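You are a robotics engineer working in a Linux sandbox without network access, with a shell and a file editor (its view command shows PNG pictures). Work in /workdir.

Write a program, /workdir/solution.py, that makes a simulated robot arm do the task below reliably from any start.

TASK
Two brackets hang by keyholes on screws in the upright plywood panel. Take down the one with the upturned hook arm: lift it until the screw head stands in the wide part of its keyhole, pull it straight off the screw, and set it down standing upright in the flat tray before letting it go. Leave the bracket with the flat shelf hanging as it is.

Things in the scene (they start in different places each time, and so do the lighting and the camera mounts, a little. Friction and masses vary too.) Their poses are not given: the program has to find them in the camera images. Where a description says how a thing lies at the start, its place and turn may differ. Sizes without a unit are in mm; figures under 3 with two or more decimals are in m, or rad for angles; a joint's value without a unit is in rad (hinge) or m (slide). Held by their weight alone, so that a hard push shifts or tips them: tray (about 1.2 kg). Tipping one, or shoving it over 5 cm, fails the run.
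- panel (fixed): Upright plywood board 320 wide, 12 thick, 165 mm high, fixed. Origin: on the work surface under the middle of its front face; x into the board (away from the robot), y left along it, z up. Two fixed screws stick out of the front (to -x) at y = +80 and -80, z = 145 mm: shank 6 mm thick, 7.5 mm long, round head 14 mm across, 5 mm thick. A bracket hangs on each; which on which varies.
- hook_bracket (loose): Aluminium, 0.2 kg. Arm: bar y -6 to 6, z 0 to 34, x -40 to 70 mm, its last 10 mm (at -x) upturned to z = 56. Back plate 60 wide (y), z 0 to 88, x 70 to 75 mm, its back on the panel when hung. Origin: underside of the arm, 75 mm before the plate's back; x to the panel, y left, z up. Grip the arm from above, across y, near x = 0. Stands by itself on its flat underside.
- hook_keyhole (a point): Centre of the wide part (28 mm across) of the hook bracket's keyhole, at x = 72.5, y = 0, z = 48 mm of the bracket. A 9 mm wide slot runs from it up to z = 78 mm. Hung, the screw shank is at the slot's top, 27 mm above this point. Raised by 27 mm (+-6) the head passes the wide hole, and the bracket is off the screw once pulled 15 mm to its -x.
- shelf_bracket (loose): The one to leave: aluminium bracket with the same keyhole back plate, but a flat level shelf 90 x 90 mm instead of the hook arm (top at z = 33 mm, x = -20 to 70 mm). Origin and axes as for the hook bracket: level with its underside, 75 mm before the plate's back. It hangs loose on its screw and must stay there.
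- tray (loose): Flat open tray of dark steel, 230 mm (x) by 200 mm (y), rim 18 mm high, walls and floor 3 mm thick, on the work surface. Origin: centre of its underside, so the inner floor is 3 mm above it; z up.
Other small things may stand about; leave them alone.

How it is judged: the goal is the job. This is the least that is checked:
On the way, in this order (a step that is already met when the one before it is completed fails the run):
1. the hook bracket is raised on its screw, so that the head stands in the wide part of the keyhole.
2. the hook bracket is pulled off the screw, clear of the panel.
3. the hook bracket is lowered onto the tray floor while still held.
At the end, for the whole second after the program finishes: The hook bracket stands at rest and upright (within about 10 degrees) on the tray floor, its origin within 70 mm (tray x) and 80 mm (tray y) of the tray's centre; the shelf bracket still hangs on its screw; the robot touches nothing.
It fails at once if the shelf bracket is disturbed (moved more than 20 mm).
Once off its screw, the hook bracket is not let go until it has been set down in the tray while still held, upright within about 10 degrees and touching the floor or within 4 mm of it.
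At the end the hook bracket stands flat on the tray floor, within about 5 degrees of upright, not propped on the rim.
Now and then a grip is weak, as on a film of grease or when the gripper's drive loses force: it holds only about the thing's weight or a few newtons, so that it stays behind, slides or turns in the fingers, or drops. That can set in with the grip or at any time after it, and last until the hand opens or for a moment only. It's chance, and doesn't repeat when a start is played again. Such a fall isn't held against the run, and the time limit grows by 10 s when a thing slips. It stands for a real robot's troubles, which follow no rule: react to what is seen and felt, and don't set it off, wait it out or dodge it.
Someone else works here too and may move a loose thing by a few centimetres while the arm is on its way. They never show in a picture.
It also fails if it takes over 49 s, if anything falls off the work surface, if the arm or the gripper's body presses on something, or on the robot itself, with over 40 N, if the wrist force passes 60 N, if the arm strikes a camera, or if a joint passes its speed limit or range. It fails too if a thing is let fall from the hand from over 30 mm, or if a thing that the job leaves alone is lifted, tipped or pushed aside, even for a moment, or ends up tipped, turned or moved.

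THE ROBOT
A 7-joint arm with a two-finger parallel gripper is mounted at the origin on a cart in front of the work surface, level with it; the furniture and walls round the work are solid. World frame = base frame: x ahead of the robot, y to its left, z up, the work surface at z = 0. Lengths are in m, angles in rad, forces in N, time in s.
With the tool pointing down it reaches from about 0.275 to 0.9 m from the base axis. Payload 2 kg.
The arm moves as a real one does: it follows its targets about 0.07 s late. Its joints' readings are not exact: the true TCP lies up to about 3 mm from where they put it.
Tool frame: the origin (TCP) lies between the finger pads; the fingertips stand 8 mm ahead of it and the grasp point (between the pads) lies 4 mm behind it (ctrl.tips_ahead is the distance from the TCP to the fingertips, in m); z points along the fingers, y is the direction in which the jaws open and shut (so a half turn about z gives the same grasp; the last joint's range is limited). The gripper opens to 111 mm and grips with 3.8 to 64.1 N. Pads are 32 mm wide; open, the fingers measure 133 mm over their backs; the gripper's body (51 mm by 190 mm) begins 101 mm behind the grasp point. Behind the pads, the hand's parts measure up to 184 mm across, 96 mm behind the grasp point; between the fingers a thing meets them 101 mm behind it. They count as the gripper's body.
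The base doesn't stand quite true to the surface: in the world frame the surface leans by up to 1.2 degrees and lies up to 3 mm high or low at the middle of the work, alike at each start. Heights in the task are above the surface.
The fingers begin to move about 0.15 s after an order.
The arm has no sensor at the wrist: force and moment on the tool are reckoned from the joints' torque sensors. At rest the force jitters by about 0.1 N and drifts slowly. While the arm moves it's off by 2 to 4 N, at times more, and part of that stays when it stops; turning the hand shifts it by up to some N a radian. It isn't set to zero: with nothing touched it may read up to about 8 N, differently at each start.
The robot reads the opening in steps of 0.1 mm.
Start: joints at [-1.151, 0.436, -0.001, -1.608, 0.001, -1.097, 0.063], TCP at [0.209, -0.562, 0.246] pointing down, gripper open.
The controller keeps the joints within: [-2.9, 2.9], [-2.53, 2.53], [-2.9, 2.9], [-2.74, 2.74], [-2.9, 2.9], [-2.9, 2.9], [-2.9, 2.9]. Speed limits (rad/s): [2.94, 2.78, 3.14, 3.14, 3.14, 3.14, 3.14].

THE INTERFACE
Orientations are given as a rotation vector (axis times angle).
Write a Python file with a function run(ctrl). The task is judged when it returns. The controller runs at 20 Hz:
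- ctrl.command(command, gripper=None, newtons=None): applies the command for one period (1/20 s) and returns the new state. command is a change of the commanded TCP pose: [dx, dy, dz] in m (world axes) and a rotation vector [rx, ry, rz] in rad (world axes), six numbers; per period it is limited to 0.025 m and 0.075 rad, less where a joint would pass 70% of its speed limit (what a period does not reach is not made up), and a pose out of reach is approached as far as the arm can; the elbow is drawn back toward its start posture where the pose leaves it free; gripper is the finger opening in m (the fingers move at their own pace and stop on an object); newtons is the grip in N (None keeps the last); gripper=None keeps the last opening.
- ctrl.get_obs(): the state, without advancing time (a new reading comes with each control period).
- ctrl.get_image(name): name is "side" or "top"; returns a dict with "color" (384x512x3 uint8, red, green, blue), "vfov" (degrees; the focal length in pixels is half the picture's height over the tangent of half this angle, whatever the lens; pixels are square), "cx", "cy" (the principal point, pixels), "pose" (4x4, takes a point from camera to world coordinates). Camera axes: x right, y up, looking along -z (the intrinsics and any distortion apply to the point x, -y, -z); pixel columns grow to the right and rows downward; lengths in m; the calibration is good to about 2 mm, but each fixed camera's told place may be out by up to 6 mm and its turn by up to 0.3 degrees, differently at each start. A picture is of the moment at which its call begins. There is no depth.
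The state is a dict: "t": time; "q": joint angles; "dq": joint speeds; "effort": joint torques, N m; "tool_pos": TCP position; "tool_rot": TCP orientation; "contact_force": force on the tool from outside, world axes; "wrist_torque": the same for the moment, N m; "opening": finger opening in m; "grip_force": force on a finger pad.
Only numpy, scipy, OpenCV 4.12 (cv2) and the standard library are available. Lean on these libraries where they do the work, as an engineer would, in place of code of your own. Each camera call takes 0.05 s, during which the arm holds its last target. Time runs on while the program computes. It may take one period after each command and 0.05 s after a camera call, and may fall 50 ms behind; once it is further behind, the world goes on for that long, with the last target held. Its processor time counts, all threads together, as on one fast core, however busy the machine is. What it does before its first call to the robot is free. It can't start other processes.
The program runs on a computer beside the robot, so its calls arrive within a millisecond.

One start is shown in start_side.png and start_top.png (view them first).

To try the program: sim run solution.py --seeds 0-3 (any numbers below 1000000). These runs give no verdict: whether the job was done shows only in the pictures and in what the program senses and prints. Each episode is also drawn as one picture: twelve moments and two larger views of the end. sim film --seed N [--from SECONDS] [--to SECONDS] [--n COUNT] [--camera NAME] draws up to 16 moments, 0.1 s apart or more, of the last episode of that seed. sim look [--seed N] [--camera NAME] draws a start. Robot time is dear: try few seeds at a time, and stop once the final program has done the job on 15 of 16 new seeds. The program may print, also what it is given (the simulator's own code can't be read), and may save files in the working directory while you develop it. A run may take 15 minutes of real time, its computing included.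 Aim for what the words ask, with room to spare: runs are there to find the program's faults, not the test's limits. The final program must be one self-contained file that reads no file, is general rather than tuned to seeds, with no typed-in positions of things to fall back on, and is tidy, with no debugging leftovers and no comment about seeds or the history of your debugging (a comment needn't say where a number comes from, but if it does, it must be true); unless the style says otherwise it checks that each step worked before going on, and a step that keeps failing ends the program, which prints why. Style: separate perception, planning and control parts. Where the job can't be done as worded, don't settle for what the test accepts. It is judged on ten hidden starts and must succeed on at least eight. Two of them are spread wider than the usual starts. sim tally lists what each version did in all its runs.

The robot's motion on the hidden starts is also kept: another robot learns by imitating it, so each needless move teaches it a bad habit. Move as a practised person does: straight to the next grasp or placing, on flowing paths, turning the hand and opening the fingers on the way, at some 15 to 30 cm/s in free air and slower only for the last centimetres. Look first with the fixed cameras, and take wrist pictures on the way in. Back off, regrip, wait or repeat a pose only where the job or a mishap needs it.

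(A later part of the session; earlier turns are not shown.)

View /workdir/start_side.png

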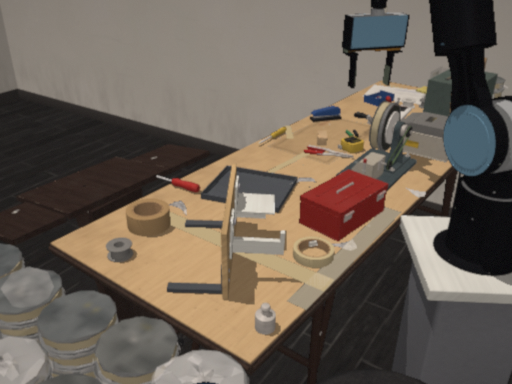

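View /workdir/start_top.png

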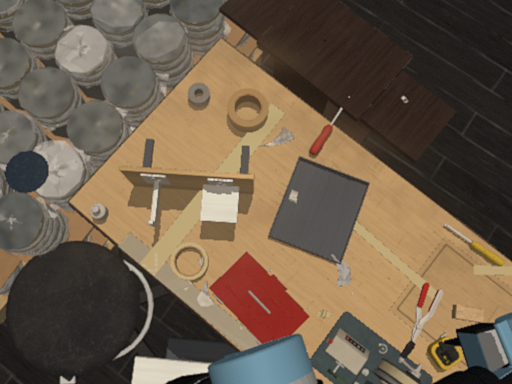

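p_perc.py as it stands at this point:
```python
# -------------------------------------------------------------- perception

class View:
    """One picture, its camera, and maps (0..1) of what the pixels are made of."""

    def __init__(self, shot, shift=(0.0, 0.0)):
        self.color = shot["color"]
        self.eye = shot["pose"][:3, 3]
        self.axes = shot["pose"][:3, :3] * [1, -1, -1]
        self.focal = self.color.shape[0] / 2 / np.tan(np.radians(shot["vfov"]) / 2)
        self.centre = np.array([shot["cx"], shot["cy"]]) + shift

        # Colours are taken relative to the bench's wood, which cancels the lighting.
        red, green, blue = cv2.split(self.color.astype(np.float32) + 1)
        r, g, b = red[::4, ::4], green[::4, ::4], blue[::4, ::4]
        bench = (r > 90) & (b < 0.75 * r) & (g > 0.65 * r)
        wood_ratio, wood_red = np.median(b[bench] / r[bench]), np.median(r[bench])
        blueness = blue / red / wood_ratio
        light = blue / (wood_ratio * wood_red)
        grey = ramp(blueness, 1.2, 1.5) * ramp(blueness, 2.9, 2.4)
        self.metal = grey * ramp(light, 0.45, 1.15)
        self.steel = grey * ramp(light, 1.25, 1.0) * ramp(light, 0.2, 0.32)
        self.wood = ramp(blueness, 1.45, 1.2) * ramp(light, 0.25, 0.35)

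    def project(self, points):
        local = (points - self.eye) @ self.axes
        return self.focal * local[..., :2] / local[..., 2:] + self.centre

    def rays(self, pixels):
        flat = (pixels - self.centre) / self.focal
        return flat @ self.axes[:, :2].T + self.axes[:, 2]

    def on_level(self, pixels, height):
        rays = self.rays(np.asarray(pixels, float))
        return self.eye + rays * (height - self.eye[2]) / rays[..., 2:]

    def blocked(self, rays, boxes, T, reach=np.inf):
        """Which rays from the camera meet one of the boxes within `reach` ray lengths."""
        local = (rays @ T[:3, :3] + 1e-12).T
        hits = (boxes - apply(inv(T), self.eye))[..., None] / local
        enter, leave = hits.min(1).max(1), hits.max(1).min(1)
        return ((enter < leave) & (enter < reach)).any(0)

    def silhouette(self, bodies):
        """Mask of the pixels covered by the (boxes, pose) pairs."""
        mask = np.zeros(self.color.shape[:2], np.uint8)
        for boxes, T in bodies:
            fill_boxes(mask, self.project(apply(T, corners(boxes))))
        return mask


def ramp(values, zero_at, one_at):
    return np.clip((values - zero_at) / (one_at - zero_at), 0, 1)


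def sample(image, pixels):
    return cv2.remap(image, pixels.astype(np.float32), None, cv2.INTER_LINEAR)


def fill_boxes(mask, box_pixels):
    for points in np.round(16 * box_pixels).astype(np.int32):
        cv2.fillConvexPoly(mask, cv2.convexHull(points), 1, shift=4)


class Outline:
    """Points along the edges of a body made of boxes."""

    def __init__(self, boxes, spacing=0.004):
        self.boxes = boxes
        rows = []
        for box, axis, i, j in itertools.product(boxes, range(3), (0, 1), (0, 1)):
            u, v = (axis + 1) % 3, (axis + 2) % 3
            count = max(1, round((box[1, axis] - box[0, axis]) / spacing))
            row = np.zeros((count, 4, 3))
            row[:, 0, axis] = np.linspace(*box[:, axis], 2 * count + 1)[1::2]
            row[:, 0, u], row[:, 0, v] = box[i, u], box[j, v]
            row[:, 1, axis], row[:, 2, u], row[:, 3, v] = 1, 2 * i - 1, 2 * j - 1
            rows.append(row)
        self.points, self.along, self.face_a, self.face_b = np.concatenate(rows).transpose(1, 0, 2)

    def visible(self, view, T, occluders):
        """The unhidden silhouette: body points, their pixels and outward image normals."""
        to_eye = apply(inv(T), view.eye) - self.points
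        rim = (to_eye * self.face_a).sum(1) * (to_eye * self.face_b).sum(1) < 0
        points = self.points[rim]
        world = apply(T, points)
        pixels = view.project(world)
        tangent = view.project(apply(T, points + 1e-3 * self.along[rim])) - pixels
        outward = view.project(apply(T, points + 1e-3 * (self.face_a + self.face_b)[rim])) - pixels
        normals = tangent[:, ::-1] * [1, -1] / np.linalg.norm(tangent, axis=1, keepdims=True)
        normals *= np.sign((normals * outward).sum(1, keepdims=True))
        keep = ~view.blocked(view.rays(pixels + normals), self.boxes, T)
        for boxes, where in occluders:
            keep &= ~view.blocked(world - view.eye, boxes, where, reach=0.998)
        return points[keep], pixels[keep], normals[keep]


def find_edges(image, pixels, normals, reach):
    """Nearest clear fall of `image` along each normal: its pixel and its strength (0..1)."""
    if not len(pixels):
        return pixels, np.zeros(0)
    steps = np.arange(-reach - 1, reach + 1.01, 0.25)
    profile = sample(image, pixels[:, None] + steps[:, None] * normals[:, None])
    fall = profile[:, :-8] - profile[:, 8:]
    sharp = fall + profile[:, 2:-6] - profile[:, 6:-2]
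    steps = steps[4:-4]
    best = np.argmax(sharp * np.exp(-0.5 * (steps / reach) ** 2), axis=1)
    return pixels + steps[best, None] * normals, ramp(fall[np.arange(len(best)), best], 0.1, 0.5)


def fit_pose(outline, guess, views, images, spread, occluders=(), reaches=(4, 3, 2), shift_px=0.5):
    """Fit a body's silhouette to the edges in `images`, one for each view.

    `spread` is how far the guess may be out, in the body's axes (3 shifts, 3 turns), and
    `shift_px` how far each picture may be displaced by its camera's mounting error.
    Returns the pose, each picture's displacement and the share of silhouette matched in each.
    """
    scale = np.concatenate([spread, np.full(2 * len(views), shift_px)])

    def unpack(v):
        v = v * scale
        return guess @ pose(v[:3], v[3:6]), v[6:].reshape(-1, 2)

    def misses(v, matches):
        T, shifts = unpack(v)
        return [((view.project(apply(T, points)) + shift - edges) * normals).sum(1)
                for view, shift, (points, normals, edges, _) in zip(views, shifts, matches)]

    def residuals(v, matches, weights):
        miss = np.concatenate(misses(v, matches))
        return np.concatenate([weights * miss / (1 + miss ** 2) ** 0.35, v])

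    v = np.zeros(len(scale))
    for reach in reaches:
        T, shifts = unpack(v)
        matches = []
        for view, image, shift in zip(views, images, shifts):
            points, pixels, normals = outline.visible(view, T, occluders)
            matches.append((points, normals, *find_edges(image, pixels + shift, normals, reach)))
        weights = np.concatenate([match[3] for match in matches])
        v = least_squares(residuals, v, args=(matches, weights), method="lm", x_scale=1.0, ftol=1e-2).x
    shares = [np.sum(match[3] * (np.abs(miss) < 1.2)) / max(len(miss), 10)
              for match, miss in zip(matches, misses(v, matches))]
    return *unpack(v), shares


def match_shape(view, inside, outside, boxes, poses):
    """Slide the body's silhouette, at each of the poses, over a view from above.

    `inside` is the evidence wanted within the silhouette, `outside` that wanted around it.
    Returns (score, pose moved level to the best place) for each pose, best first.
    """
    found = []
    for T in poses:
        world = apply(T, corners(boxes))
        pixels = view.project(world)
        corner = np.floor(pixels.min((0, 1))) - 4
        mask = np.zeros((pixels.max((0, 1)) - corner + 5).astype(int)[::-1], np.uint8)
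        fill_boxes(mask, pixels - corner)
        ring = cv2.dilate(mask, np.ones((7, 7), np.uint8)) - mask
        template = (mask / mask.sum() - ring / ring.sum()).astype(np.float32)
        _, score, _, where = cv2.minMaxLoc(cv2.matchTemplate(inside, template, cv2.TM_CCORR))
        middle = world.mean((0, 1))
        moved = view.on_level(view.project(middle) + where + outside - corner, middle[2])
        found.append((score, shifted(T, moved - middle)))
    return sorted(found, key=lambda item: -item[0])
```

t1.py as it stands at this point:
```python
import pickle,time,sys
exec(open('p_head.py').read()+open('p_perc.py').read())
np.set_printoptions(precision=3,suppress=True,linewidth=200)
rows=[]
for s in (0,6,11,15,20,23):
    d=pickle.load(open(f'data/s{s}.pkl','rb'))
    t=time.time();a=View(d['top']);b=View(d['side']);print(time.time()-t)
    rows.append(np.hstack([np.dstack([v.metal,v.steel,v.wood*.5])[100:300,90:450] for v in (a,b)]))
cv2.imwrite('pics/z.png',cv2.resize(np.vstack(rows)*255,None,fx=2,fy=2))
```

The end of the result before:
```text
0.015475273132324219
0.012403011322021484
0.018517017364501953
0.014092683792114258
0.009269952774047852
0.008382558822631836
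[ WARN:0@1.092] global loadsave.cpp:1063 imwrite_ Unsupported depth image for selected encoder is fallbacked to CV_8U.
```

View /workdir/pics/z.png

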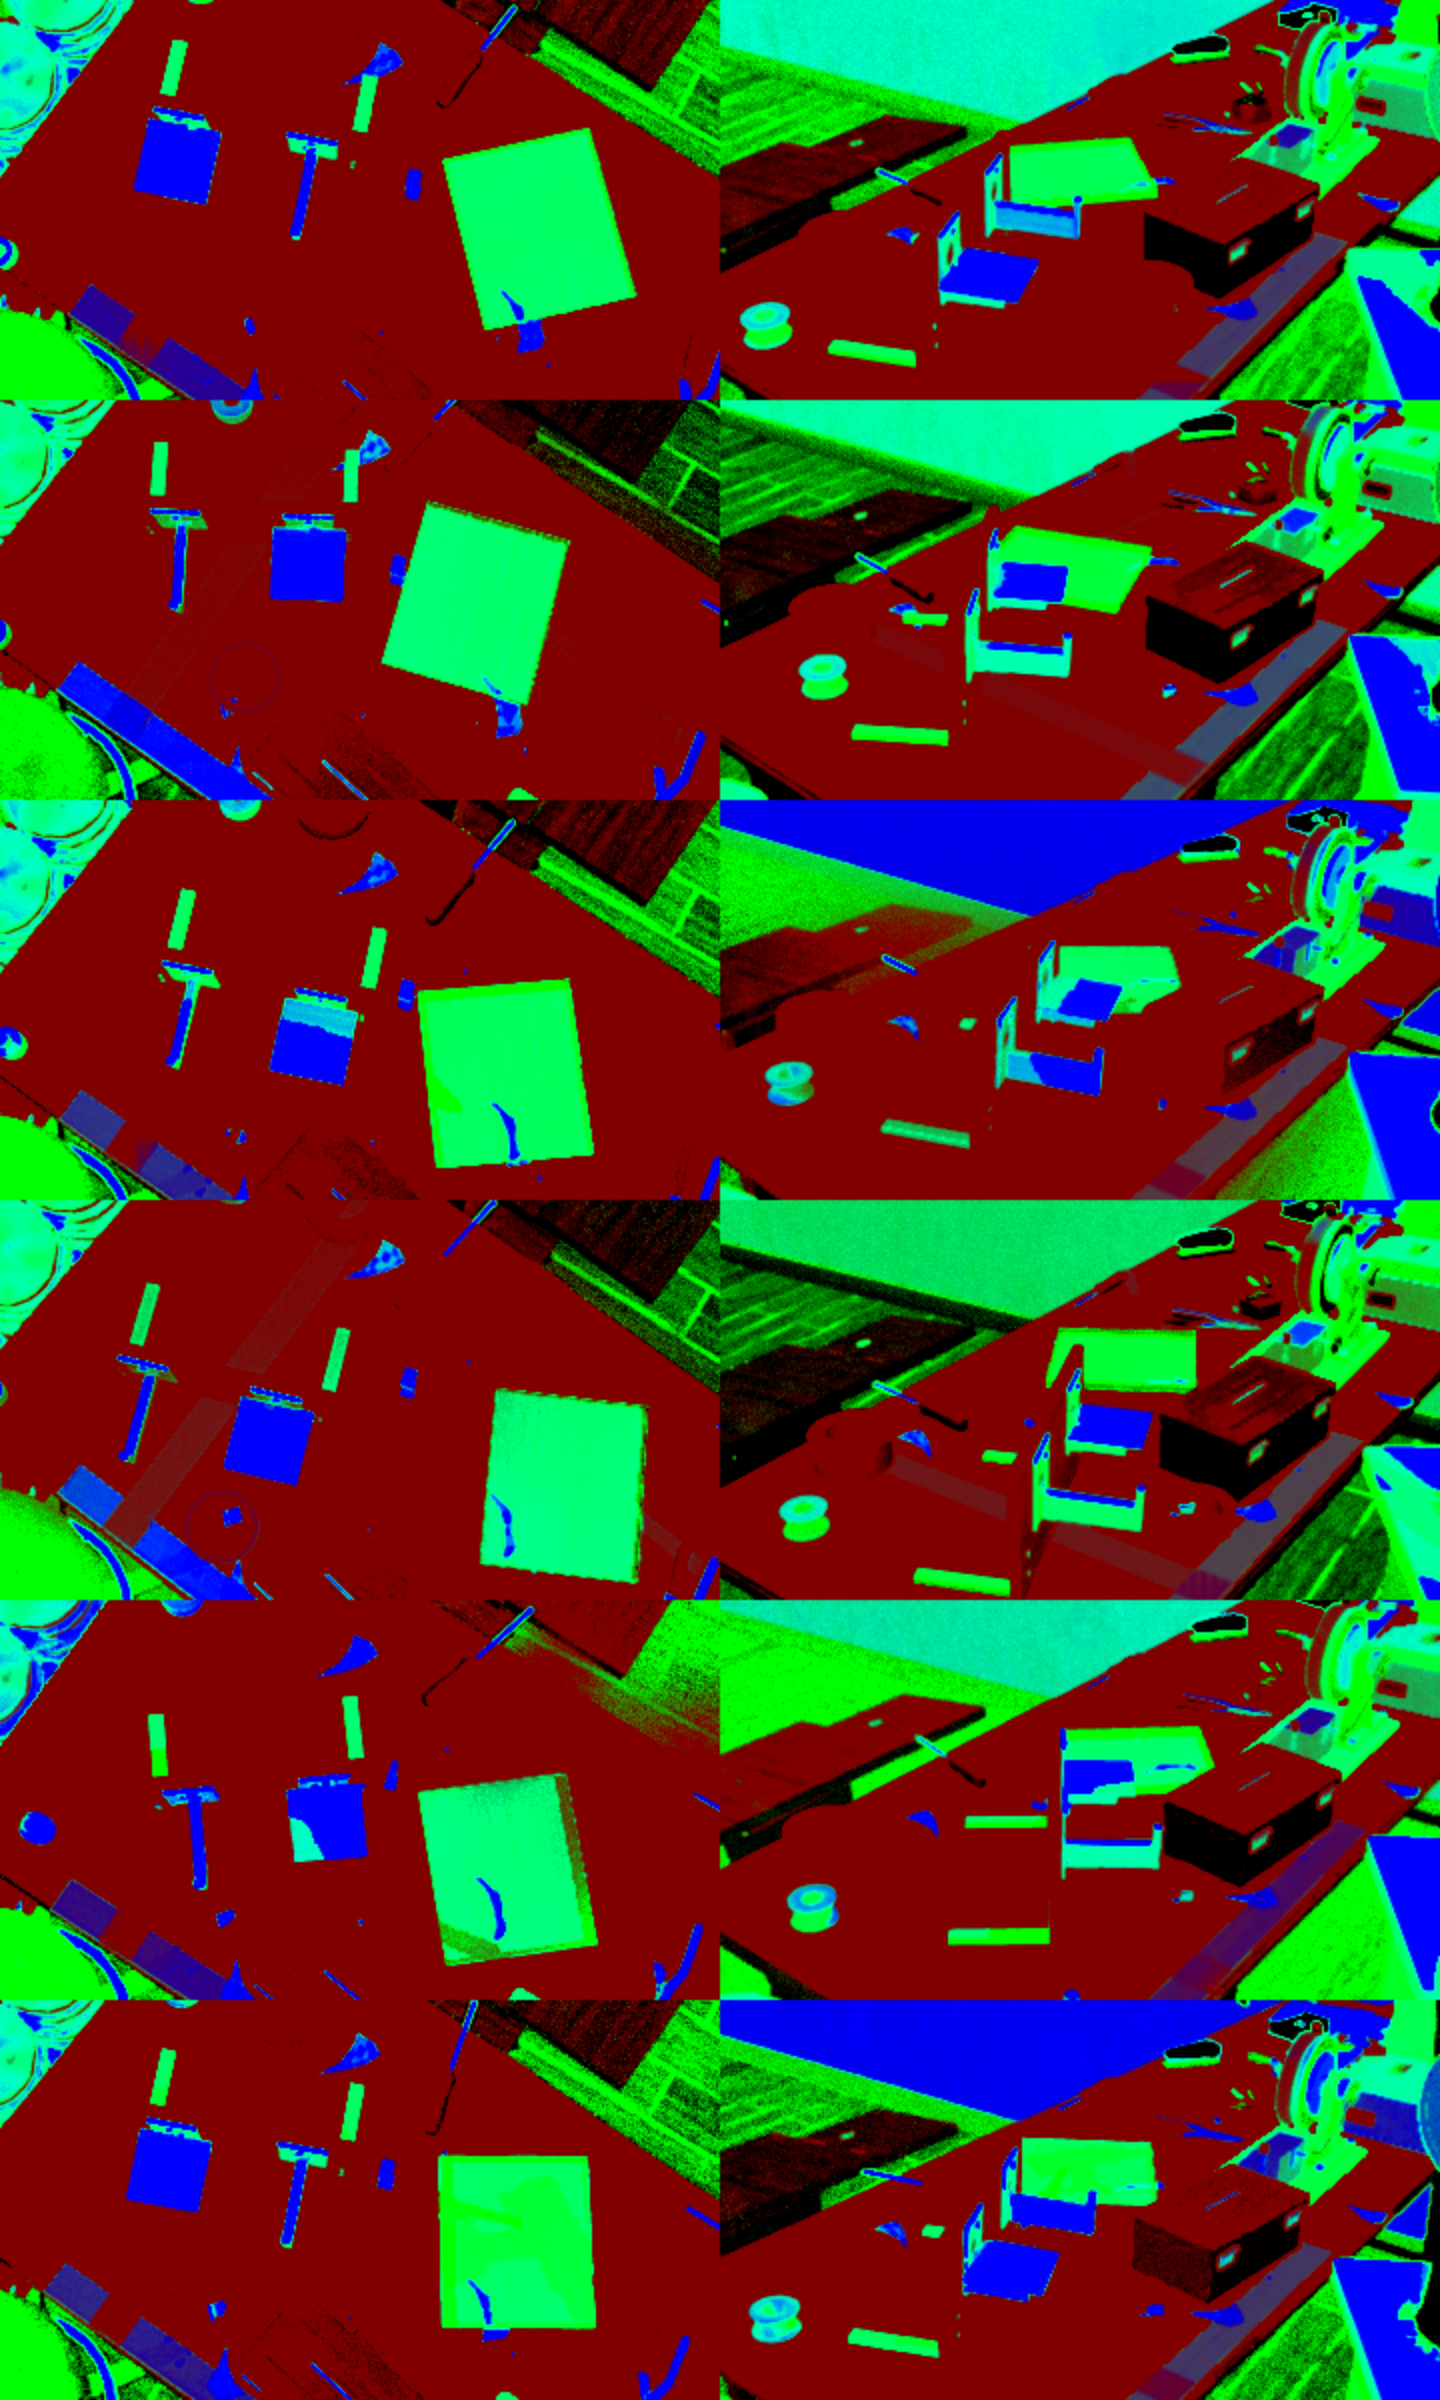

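```bash
cd /workdir; python3 - <<'E'
s=open('p_perc.py').read()
s=s.replace("self.metal = grey * ramp(light, 0.45, 1.15)","self.metal = grey * (ramp(light, 0.25, 0.45) + ramp(light, 0.55, 1.25)) / 2")
s=s.replace("ramp(light, 1.25, 1.0) * ramp(light, 0.2, 0.32)","ramp(light, 1.4, 1.1) * ramp(light, 0.15, 0.3)")
s=s[:s.index('def match_shape')]+'''def match_shape(view, image, boxes, poses, within=None):
    """Slide the body's silhouette, at each of the poses, over a map seen from above.

    The search covers the whole map, or `within` pixels of each pose.
    Returns (score, pose moved level to its best place) for each pose, best first.
    """
    found = []
    for T in poses:
        world = apply(T, corners(boxes))
        pixels = view.project(world)
        low, high = pixels.min((0, 1)).astype(int) - 4, pixels.max((0, 1)).astype(int) + 6
        mask = np.zeros((high - low)[::-1], np.uint8)
        fill_boxes(mask, pixels - low)
        ring = cv2.dilate(mask, np.ones((7, 7), np.uint8)) - mask
        template = (mask / mask.sum() - ring / ring.sum()).astype(np.float32)
        start, area = np.zeros(2), image
        if within:
            start = low - within
            size = high - low + 2 * within
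            area = cv2.getRectSubPix(image, size.tolist(), (start + (size - 1) / 2).tolist())
        _, score, _, where = cv2.minMaxLoc(cv2.matchTemplate(area, template, cv2.TM_CCORR))
        middle = world.mean((0, 1))
        moved = view.on_level(view.project(middle) + start + where - low, middle[2])
        found.append((score, shifted(T, moved - middle)))
    return sorted(found, key=lambda item: -item[0])


def bracket_pair(hook_side):
    """Both brackets as they hang, in the panel frame."""
    return np.concatenate([HOOK + hung_offset(hook_side), SHELF + hung_offset(-hook_side)])


def find_panel(top, side):
    """Panel pose, the side (+1 left, -1 right) of the hook bracket, and the pictures' shifts."""
    middle = top.on_level(top.centre, 0.0)
    turns = [pose(middle, Z * yaw) for yaw in np.radians(np.arange(-48, 49, 6))]
    options = []
    for hook_side in (1, -1):
        pair = bracket_pair(hook_side)
        rough = match_shape(top, top.metal, pair, turns)[0][1]
        nearby = [rough @ pose(rotvec=Z * yaw) for yaw in np.radians(np.arange(-8, 9, 2))]
        options.append((*match_shape(top, top.metal, pair, nearby, within=10)[0], hook_side))
    _, guess, hook_side = max(options, key=lambda option: option[0])
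    panel, shifts, shares = fit_pose(
        Outline(bracket_pair(hook_side)), guess, (top, side), (top.metal, side.metal),
        (0.03, 0.03, 0.003, 0.005, 0.005, 0.1), [(PANEL + 0.004 * X, guess)], (7, 5, 3, 2), 2.0)
    if shares[0] < 0.4:
        raise JobError("the panel with its two brackets is not to be seen")
    return panel, hook_side, shifts, shares


def find_tray(top):
    middle = top.on_level(top.centre, 0.0)
    turns = [pose(middle, Z * yaw) for yaw in np.radians(np.arange(-90, 90, 10))]
    rough = match_shape(top, top.steel - top.wood, TRAY, turns)[0][1]
    nearby = [rough @ pose(rotvec=Z * yaw) for yaw in np.radians([-4, 0, 4, 86, 90, 94])]
    guess = match_shape(top, top.steel - top.wood, TRAY, nearby, within=10)[0][1]
    tray, _, shares = fit_pose(Outline(TRAY, 0.01), guess, [top], [top.steel], LEVEL_SPREAD)
    if shares[0] < 0.4:
        raise JobError("the tray is not to be seen")
    return tray, shares

LEVEL_SPREAD=(0.02,0.02,1e-4,1e-4,1e-4,0.1)
'''
open('p_perc.py','w').write(s)
E
cat > dbg.py <<'E'
def draw(view,bodies,box,k=3):
    x0,y0,x1,y1=box
    im=cv2.resize(view.color[y0:y1,x0:x1,::-1],None,fx=k,fy=k,interpolation=cv2.INTER_CUBIC)
    for b,T in bodies:
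        for p in Outline(b,0.006).visible(view,T,[])[1]:
            cv2.circle(im,tuple(np.round(((p-[x0,y0]+.5)*k-.5)).astype(int).tolist()),1,(0,255,0),-1)
    return im
E
cat > t1.py <<'E'
import pickle,time,sys
exec(open('p_head.py').read()+open('p_perc.py').read()+open('dbg.py').read())
np.set_printoptions(precision=3,suppress=True,linewidth=200)
rows=[]
for s in range(24):
    d=pickle.load(open(f'data/s{s}.pkl','rb'))
    t=time.time();a=View(d['top']);b=View(d['side'])
    P,hs,sh,sc=find_panel(a,b); a.centre+=sh[0]; b.centre+=sh[1]
    T,ts=find_tray(a)
    print(s,P[:3,3],np.degrees(turn_between(np.eye(4),P)).round(1),hs,sh.ravel().round(1),np.array(sc),T[:2,3],round(np.degrees(heading(T))),np.array(ts),round(time.time()-t,2))
    B=[(bracket_pair(hs),P),(PANEL,P),(TRAY,T)]
    if s in(0,6,11,14,20):rows.append(np.hstack([draw(a,B,(90,135,410,275)),draw(b,B,(160,160,330,300))]))
cv2.imwrite('pics/z.png',np.vstack(rows))
E
python3 t1.py
```

View /workdir/pics/z.png

```text
0 [ 0.633  0.001 -0.002] [ -0.   -0.1 -11. ] -1 [-1.6 -2.1  0.4  2.7] [0.986 0.931] [ 0.526 -0.366] 12 [1.] 0.33
1 [0.653 0.042 0.001] [ 0.  -0.3  7.6] -1 [-3.   0.1 -1.1 -0.4] [0.988 0.868] [ 0.517 -0.387] 15 [0.993] 0.29
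2 [ 0.641  0.032 -0.001] [ 0.2 -0.3 -9.2] -1 [-0.5 -0.2 -0.4  2.1] [0.977 0.887] [ 0.561 -0.295] 16 [0.992] 0.28
3 [0.517 0.073 0.003] [-0.  -0.1  1.9] -1 [-0.9 -0.1  0.3 -0.6] [0.926 0.874] [ 0.61  -0.272] -7 [0.997] 0.27
4 [ 0.641 -0.    -0.003] [ 0.1 -0.1 -9.5] -1 [-1.4  1.4 -1.5  0.3] [0.98  0.926] [ 0.528 -0.383] 16 [0.705] 0.31
5 [ 0.691 -0.044 -0.002] [ 0.3 -0.3 -9.1] -1 [-3.2 -0.2 -1.1  0.9] [0.939 0.811] [ 0.482 -0.384] 8 [0.669] 0.29
6 [ 0.626 -0.008  0.002] [ 0.2 -0.3 -1.2] 1 [-0.1 -0.7 -0.2  0.9] [0.877 0.877] [ 0.547 -0.308] -16 [0.873] 0.3
7 [0.555 0.065 0.001] [ 0.2 -0.3 -6.1] -1 [-2.5 -0.2 -0.   0.1] [0.989 0.882] [ 0.577 -0.283] 17 [0.999] 0.3
8 [0.59  0.042 0.004] [ 0.2 -0.   6.2] 1 [-4.3 -0.7  0.1 -0.3] [0.953 0.867] [ 0.523 -0.31 ] -9 [0.867] 0.31
9 [ 0.61   0.073 -0.001] [ 0.2 -0.2 -7.1] 1 [-2.6 -3.4 -1.8  4.1] [0.976 0.824] [ 0.552 -0.384] -6 [0.967] 0.24
10 [0.609 0.023 0.001] [ 0.2 -0.2 -5.7] 1 [-1.9 -1.  -1.5  2.2] [0.999 0.898] [ 0.464 -0.35 ] 3 [1.] 0.29
11 [ 0.574 -0.018  0.002] [  0.2  -0.1 -11.2] 1 [-1.   2.9 -4.2 -0.7] [0.944 0.789] [ 0.487 -0.33 ] 6 [0.989] 0.33
12 [ 0.662 -0.011 -0.   ] [ 0.  -0.1 -7.4] -1 [-1.5 -0.6 -1.3 -0.6] [0.988 0.892] [ 0.577 -0.332] -1 [0.964] 0.27
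13 [0.643 0.092 0.   ] [ 0.2 -0.2 -5.3] -1 [-3.6 -1.8  1.4 -0.2] [1.    0.955] [ 0.497 -0.423] 1 [0.997] 0.26
14 [0.635 0.109 0.001] [ 0.1 -0.3  9.9] -1 [-2.5  1.1 -1.6 -0.1] [0.995 0.786] [ 0.587 -0.332] 6 [0.978] 0.26
15 [0.547 0.032 0.001] [  0.3  -0.2 -10.5] 1 [-3.7 -2.  -0.4  1.5] [0.744 0.936] [ 0.461 -0.413] -4 [0.723] 0.26
16 [0.674 0.023 0.001] [ 0.1 -0.2  6.2] -1 [-1.7  1.3 -1.2  0.5] [0.95  0.924] [ 0.526 -0.418] -9 [0.908] 0.27
17 [0.599 0.02  0.001] [ 0.1 -0.2 -7.8] -1 [-2.7  0.9 -0.1 -2. ] [0.998 0.887] [ 0.523 -0.318] -13 [0.86] 0.3
18 [ 0.56   0.104 -0.003] [-0.1 -0.2  0.7] -1 [-2.  -0.9  0.3 -0.8] [0.969 0.847] [ 0.623 -0.246] 0 [0.778] 0.25
19 [ 0.584  0.119 -0.001] [  0.1  -0.4 -11. ] -1 [-3.2  1.2 -0.1 -1. ] [0.999 0.922] [ 0.493 -0.305] 13 [0.978] 0.28
20 [ 0.557 -0.043  0.002] [-0.  -0.2  4.4] 1 [-1.7  1.2 -1.6  0.3] [0.979 0.766] [ 0.462 -0.362] 7 [0.942] 0.2
21 [0.589 0.071 0.001] [ 0.3 -0.2 -9.5] 1 [-5.5 -4.8 -0.1  2.4] [0.833 0.907] [ 0.46  -0.404] -10 [1.] 0.19
22 [0.511 0.102 0.001] [ 0.1 -0.1  2.2] -1 [-1.8 -0.9 -0.  -0. ] [0.925 0.877] [ 0.493 -0.323] 15 [0.981] 0.27
23 [ 0.601 -0.016  0.001] [ 0.1 -0.2 -8.9] -1 [ 0.3 -1.2 -1.2  0.6] [0.983 0.887] [ 0.498 -0.376] 1 [1.] 0.27
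```

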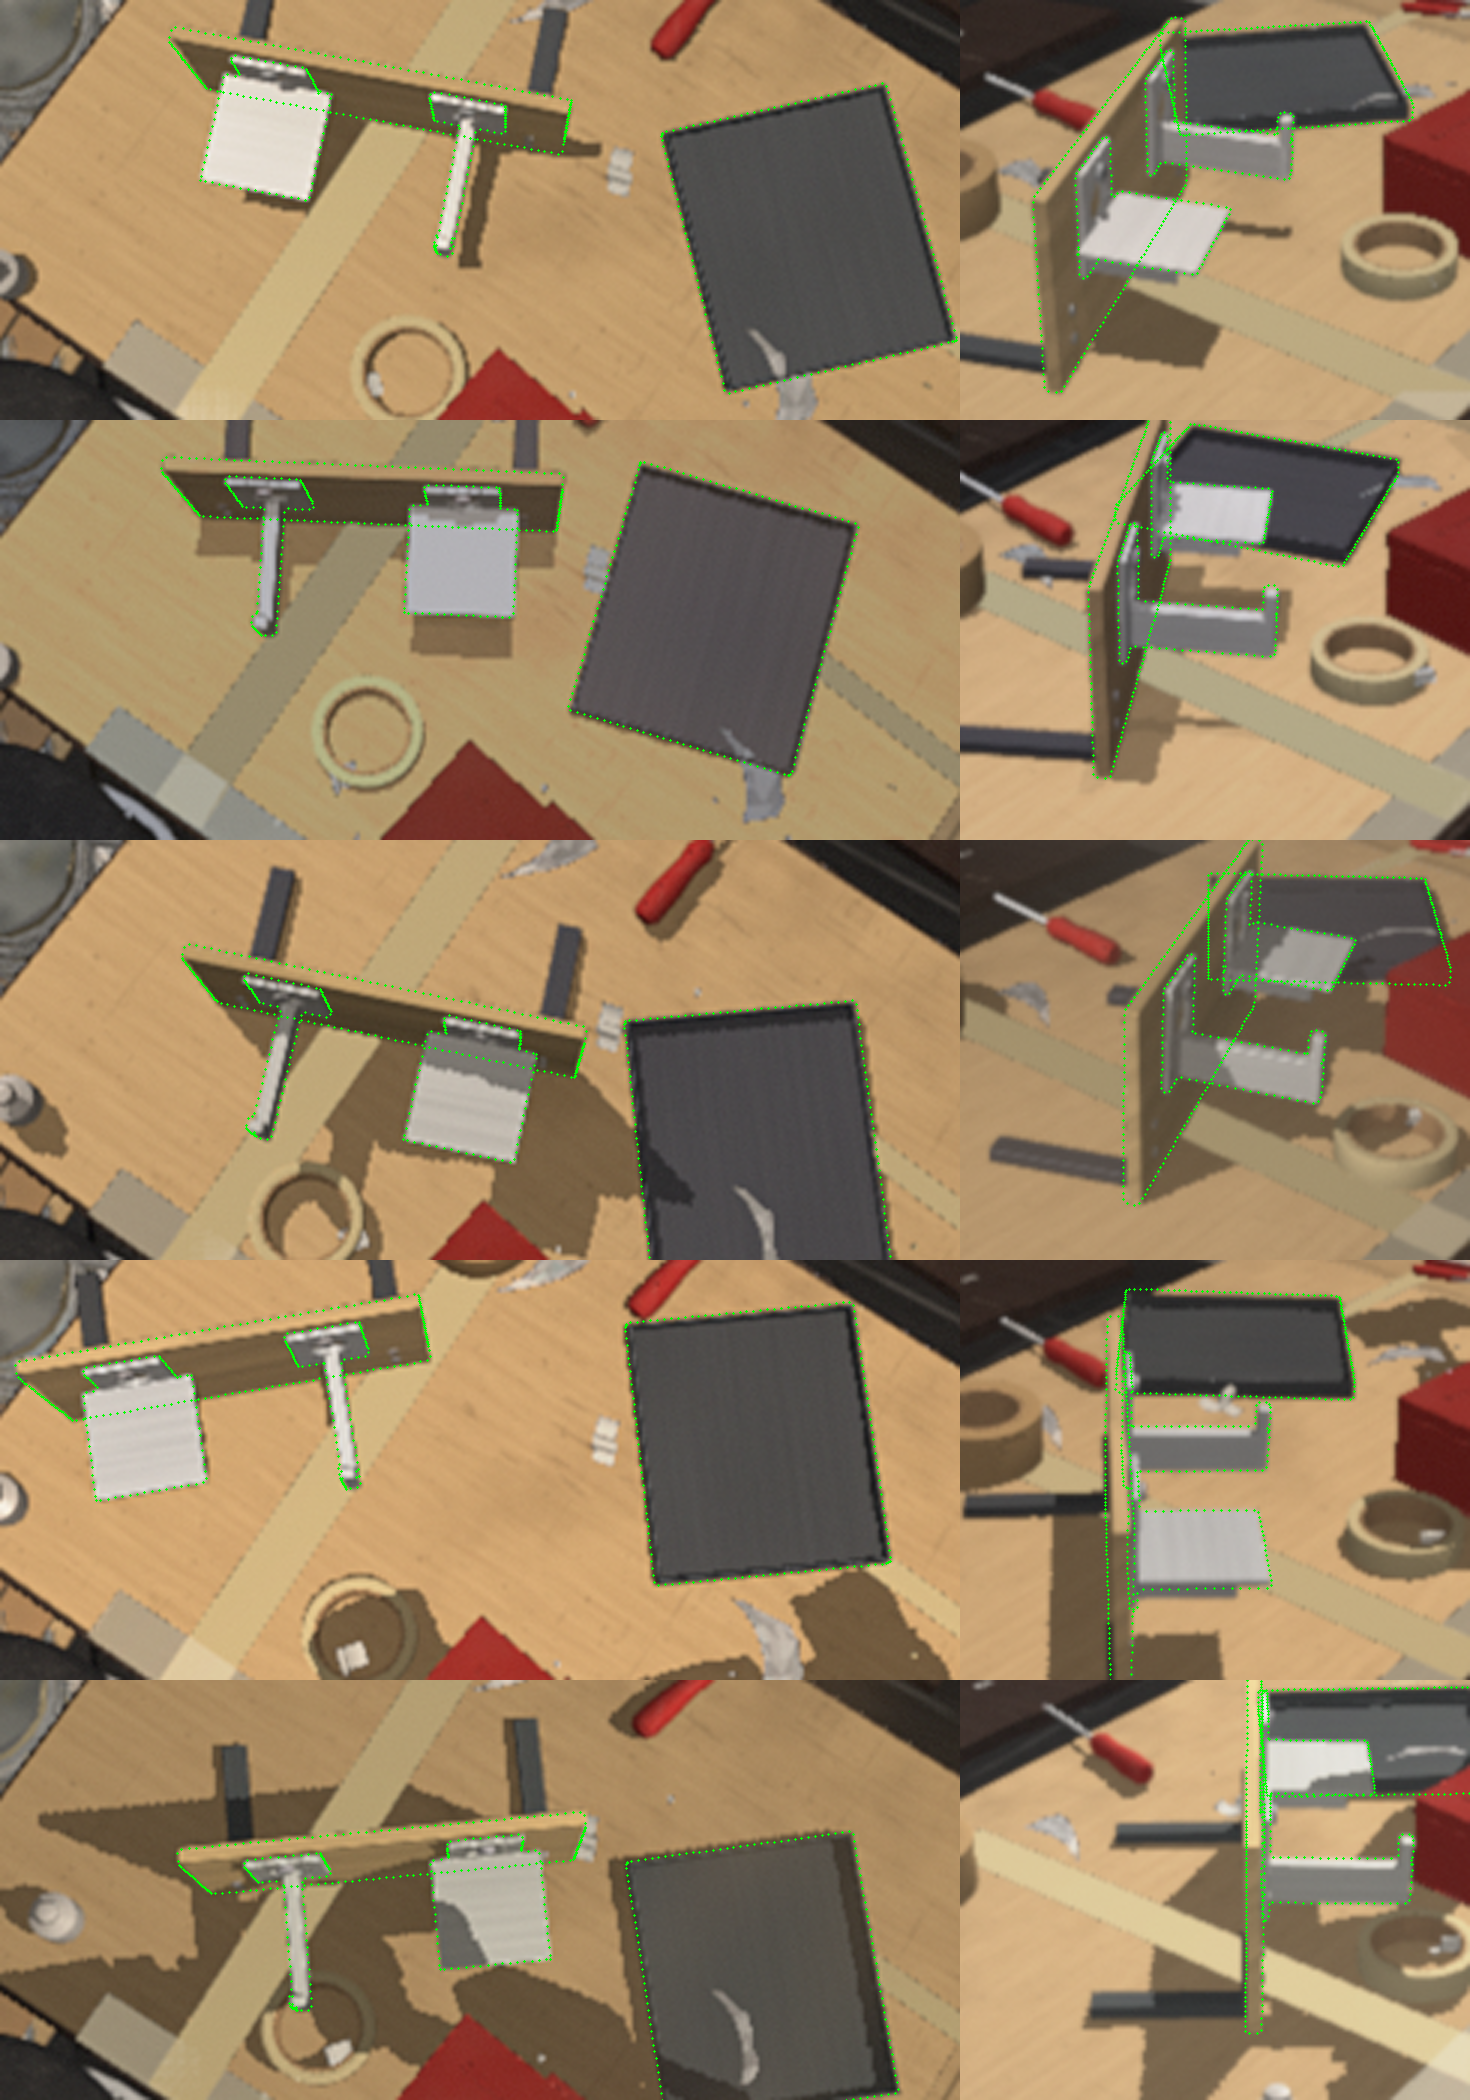

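```bash
cd /workdir; sed -i 's/^SHELF = .*/SHELF = boxes_mm((-20, 70, -45, 45, 29, 33), (0, 70, -3, 3, 0, 29), (70, 75, -30, 30, 0, 88))/' p_head.py
sed -i 's/weights = np.concatenate(\[match\[3\] for match in matches\])/weights = 0.35 * np.concatenate([match[3] for match in matches])/' p_perc.py; python3 t1.py | cut -c1-100
cat > p_path.py <<'E'
# ---------------------------------------------------------------- planning

PERIOD = 0.05
FREE_SPEED = 0.28
TURN_SPEED = 1.0
ACCELERATION = 0.8


def trajectory(start, goal, vias=(), speed=FREE_SPEED, end_speed=0.0, blend=0.08):
    """Tool poses, one for each period, from start to goal with the corners at the vias rounded.

    The hand turns on the way and has finished turning at the last via.
    """
    knots = [start[:3, 3], *vias, goal[:3, 3]]
    line = [knots[:1]]
    s = np.linspace(0, 1, 41)[:, None]
    for index in range(1, len(knots) - 1):
        ends = []
        for other in (index - 1, index + 1):
            leg = knots[other] - knots[index]
            room = 0.6 if other in (0, len(knots) - 1) else 0.5
            ends.append(leg * min(room, blend / (np.linalg.norm(leg) + 1e-9)))
        line.append(knots[index] + (1 - s) ** 2 * ends[0] + s ** 2 * ends[1])
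    line = np.concatenate(line + [knots[-1:]])
    run = np.concatenate([[0], np.cumsum(np.linalg.norm(np.diff(line, axis=0), axis=1) + 1e-7)])
    along, step = np.linspace(0, run[-1], 300, retstep=True)
    points = np.column_stack([np.interp(along, run, column) for column in line.T])

    turn = turn_between(start, goal)
    turned = ramp(along, 0, run[-22] if len(vias) else run[-1])
    turned = turned ** 2 * (3 - 2 * turned)
    bend = np.linalg.norm(np.gradient(np.gradient(points, step, axis=0), step, axis=0), axis=1)
    limit = np.minimum(speed, np.sqrt(ACCELERATION / (gaussian_filter1d(bend, 2) + 1e-9)))
    limit = np.minimum(limit, TURN_SPEED / (np.linalg.norm(turn) * np.gradient(turned, step) + 1e-9))
    limit[0], limit[-1] = 0, end_speed
    speeds = np.sqrt(np.min(limit ** 2 + 2 * ACCELERATION * np.abs(along[:, None] - along), axis=1))
    times = np.concatenate([[0], np.cumsum(2 * step / (speeds[1:] + speeds[:-1]))])
    ticks = np.linspace(0, times[-1], int(times[-1] / PERIOD) + 2)[1:]
    samples = np.column_stack([np.interp(ticks, times, column) for column in (*points.T, turned)])
    return [pose(row[:3], row[3] * turn) @ shifted(start, -start[:3, 3]) for row in samples]

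E
cat > rec.py <<'E'

import pickle, traceback
np.set_printoptions(precision=4,suppress=True,linewidth=200)
class Rec:
    def __init__(s,c): s.c=c; s.log=[]; s.pics=[]; s.tips_ahead=c.tips_ahead; s.MotionError=c.MotionError
    def get_obs(s): return s.c.get_obs()
    def command(s,cmd,gripper=None,newtons=None):
        o=s.c.command(cmd,gripper,newtons); s.log.append((np.array(cmd),gripper,newtons,o)); return o
    def get_image(s,n):
        o=s.c.get_obs(); im=s.c.get_image(n); s.pics.append((n,o,im)); return im
_run=run
def run(ctrl):
    r=Rec(ctrl)
    try: _run(r)
    except Exception: print(traceback.format_exc())
    r.get_image('top'); r.get_image('side')
    f='data/r_%d.pkl'%int(abs(r.pics[0][2]['pose'][0,3])*1e7)
    pickle.dump((r.log,r.pics),open(f,'wb')); print(f)
E
cat > e1.py <<'E'
def run(ctrl):
    a,b=View(ctrl.get_image('top')),View(ctrl.get_image('side'))
    P,hs,sh,sc=find_panel(a,b); a.centre+=sh[0]; tray,_=find_tray(a)
    o=ctrl.get_obs(); S={'T':pose(o['tool_pos'],o['tool_rot'])}
    def step(T,**k):
        o=ctrl.command(np.r_[T[:3,3]-S['T'][:3,3],turn_between(S['T'],T)],**k); S['T']=T; return o
    def go(G,**k):
        for T in trajectory(S['T'],G,**k): step(T)
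    def hold(n,**k):
        for i in range(n): o=step(S['T'],**k)
        return o
    def pics(): ctrl.get_image('top'); ctrl.get_image('side')
    G=P@pose(hung_offset(hs))@pose((0.01,0,0.018),np.pi*X)
    print(G,sh)
    hold(1,gripper=0.05,newtons=8)
    go(G,vias=[G[:3,3]+0.13*Z])
    f0=hold(8)['contact_force']
    y=P[:3,1]
    for i in range(35):
        o=ctrl.get_obs(); f=(o['contact_force']-f0)@y
        step(shifted(S['T'],y*np.clip(f*1e-4,-7e-4,7e-4)),gripper=0.0,newtons=8 if i<25 else 45)
    pics()
    go(shifted(S['T'],0.027*Z),speed=0.06); hold(4); pics()
    go(shifted(S['T'],-0.04*P[:3,0]),speed=0.06); hold(4); pics()
    G=S['T'].copy(); G[:3,3]=tray[:3,3]+Z*0.04
    go(G,vias=[S['T'][:3,3]+0.05*Z-0.02*X,G[:3,3]+0.12*Z]); f0=hold(4)['contact_force']; pics()
    for i in range(40):
        o=step(shifted(S['T'],-0.001*Z))
        if o['contact_force'][2]-f0[2]>7: break
    hold(5); hold(10,gripper=0.05); go(shifted(S['T'],0.1*Z))
E
cat p_head.py p_perc.py p_path.py e1.py rec.py > exp.py; sim run exp.py --seeds 8
cat > show.py <<'E'
import pickle,sys,numpy as np,cv2,glob,os
np.set_printoptions(precision=2,suppress=True,linewidth=200,floatmode='fixed',sign=' ')
f=sys.argv[1] if sys.argv[1]!='-' else max(glob.glob('data/r_*'),key=os.path.getmtime)
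log,pics=pickle.load(open(f,'rb'))
t0,t1=map(float,sys.argv[2:4])
c=pics[0][1]['tool_pos'].copy()
for cmd,g,n,o in log:
    c+=cmd[:3]
    if t0<=o['t']<=t1: print('%.2f'%o['t'],o['tool_pos']*1e3,(c-o['tool_pos'])*1e3,'F',o['contact_force'],'M',o['wrist_torque'],'%.1f %.1f'%(o['opening']*1e3,o['grip_force']),g,n)
ims=[cv2.putText(p[2]['color'][...,::-1].copy(),'%.2f'%p[1]['t'],(5,20),0,.7,(0,255,0),2) for p in pics]
while len(ims)%4: ims.append(ims[0]*0)
cv2.imwrite('pics/z.png',np.vstack([np.hstack(ims[i:i+4]) for i in range(0,len(ims),4)]))
E
python3 show.py - 0 99
```

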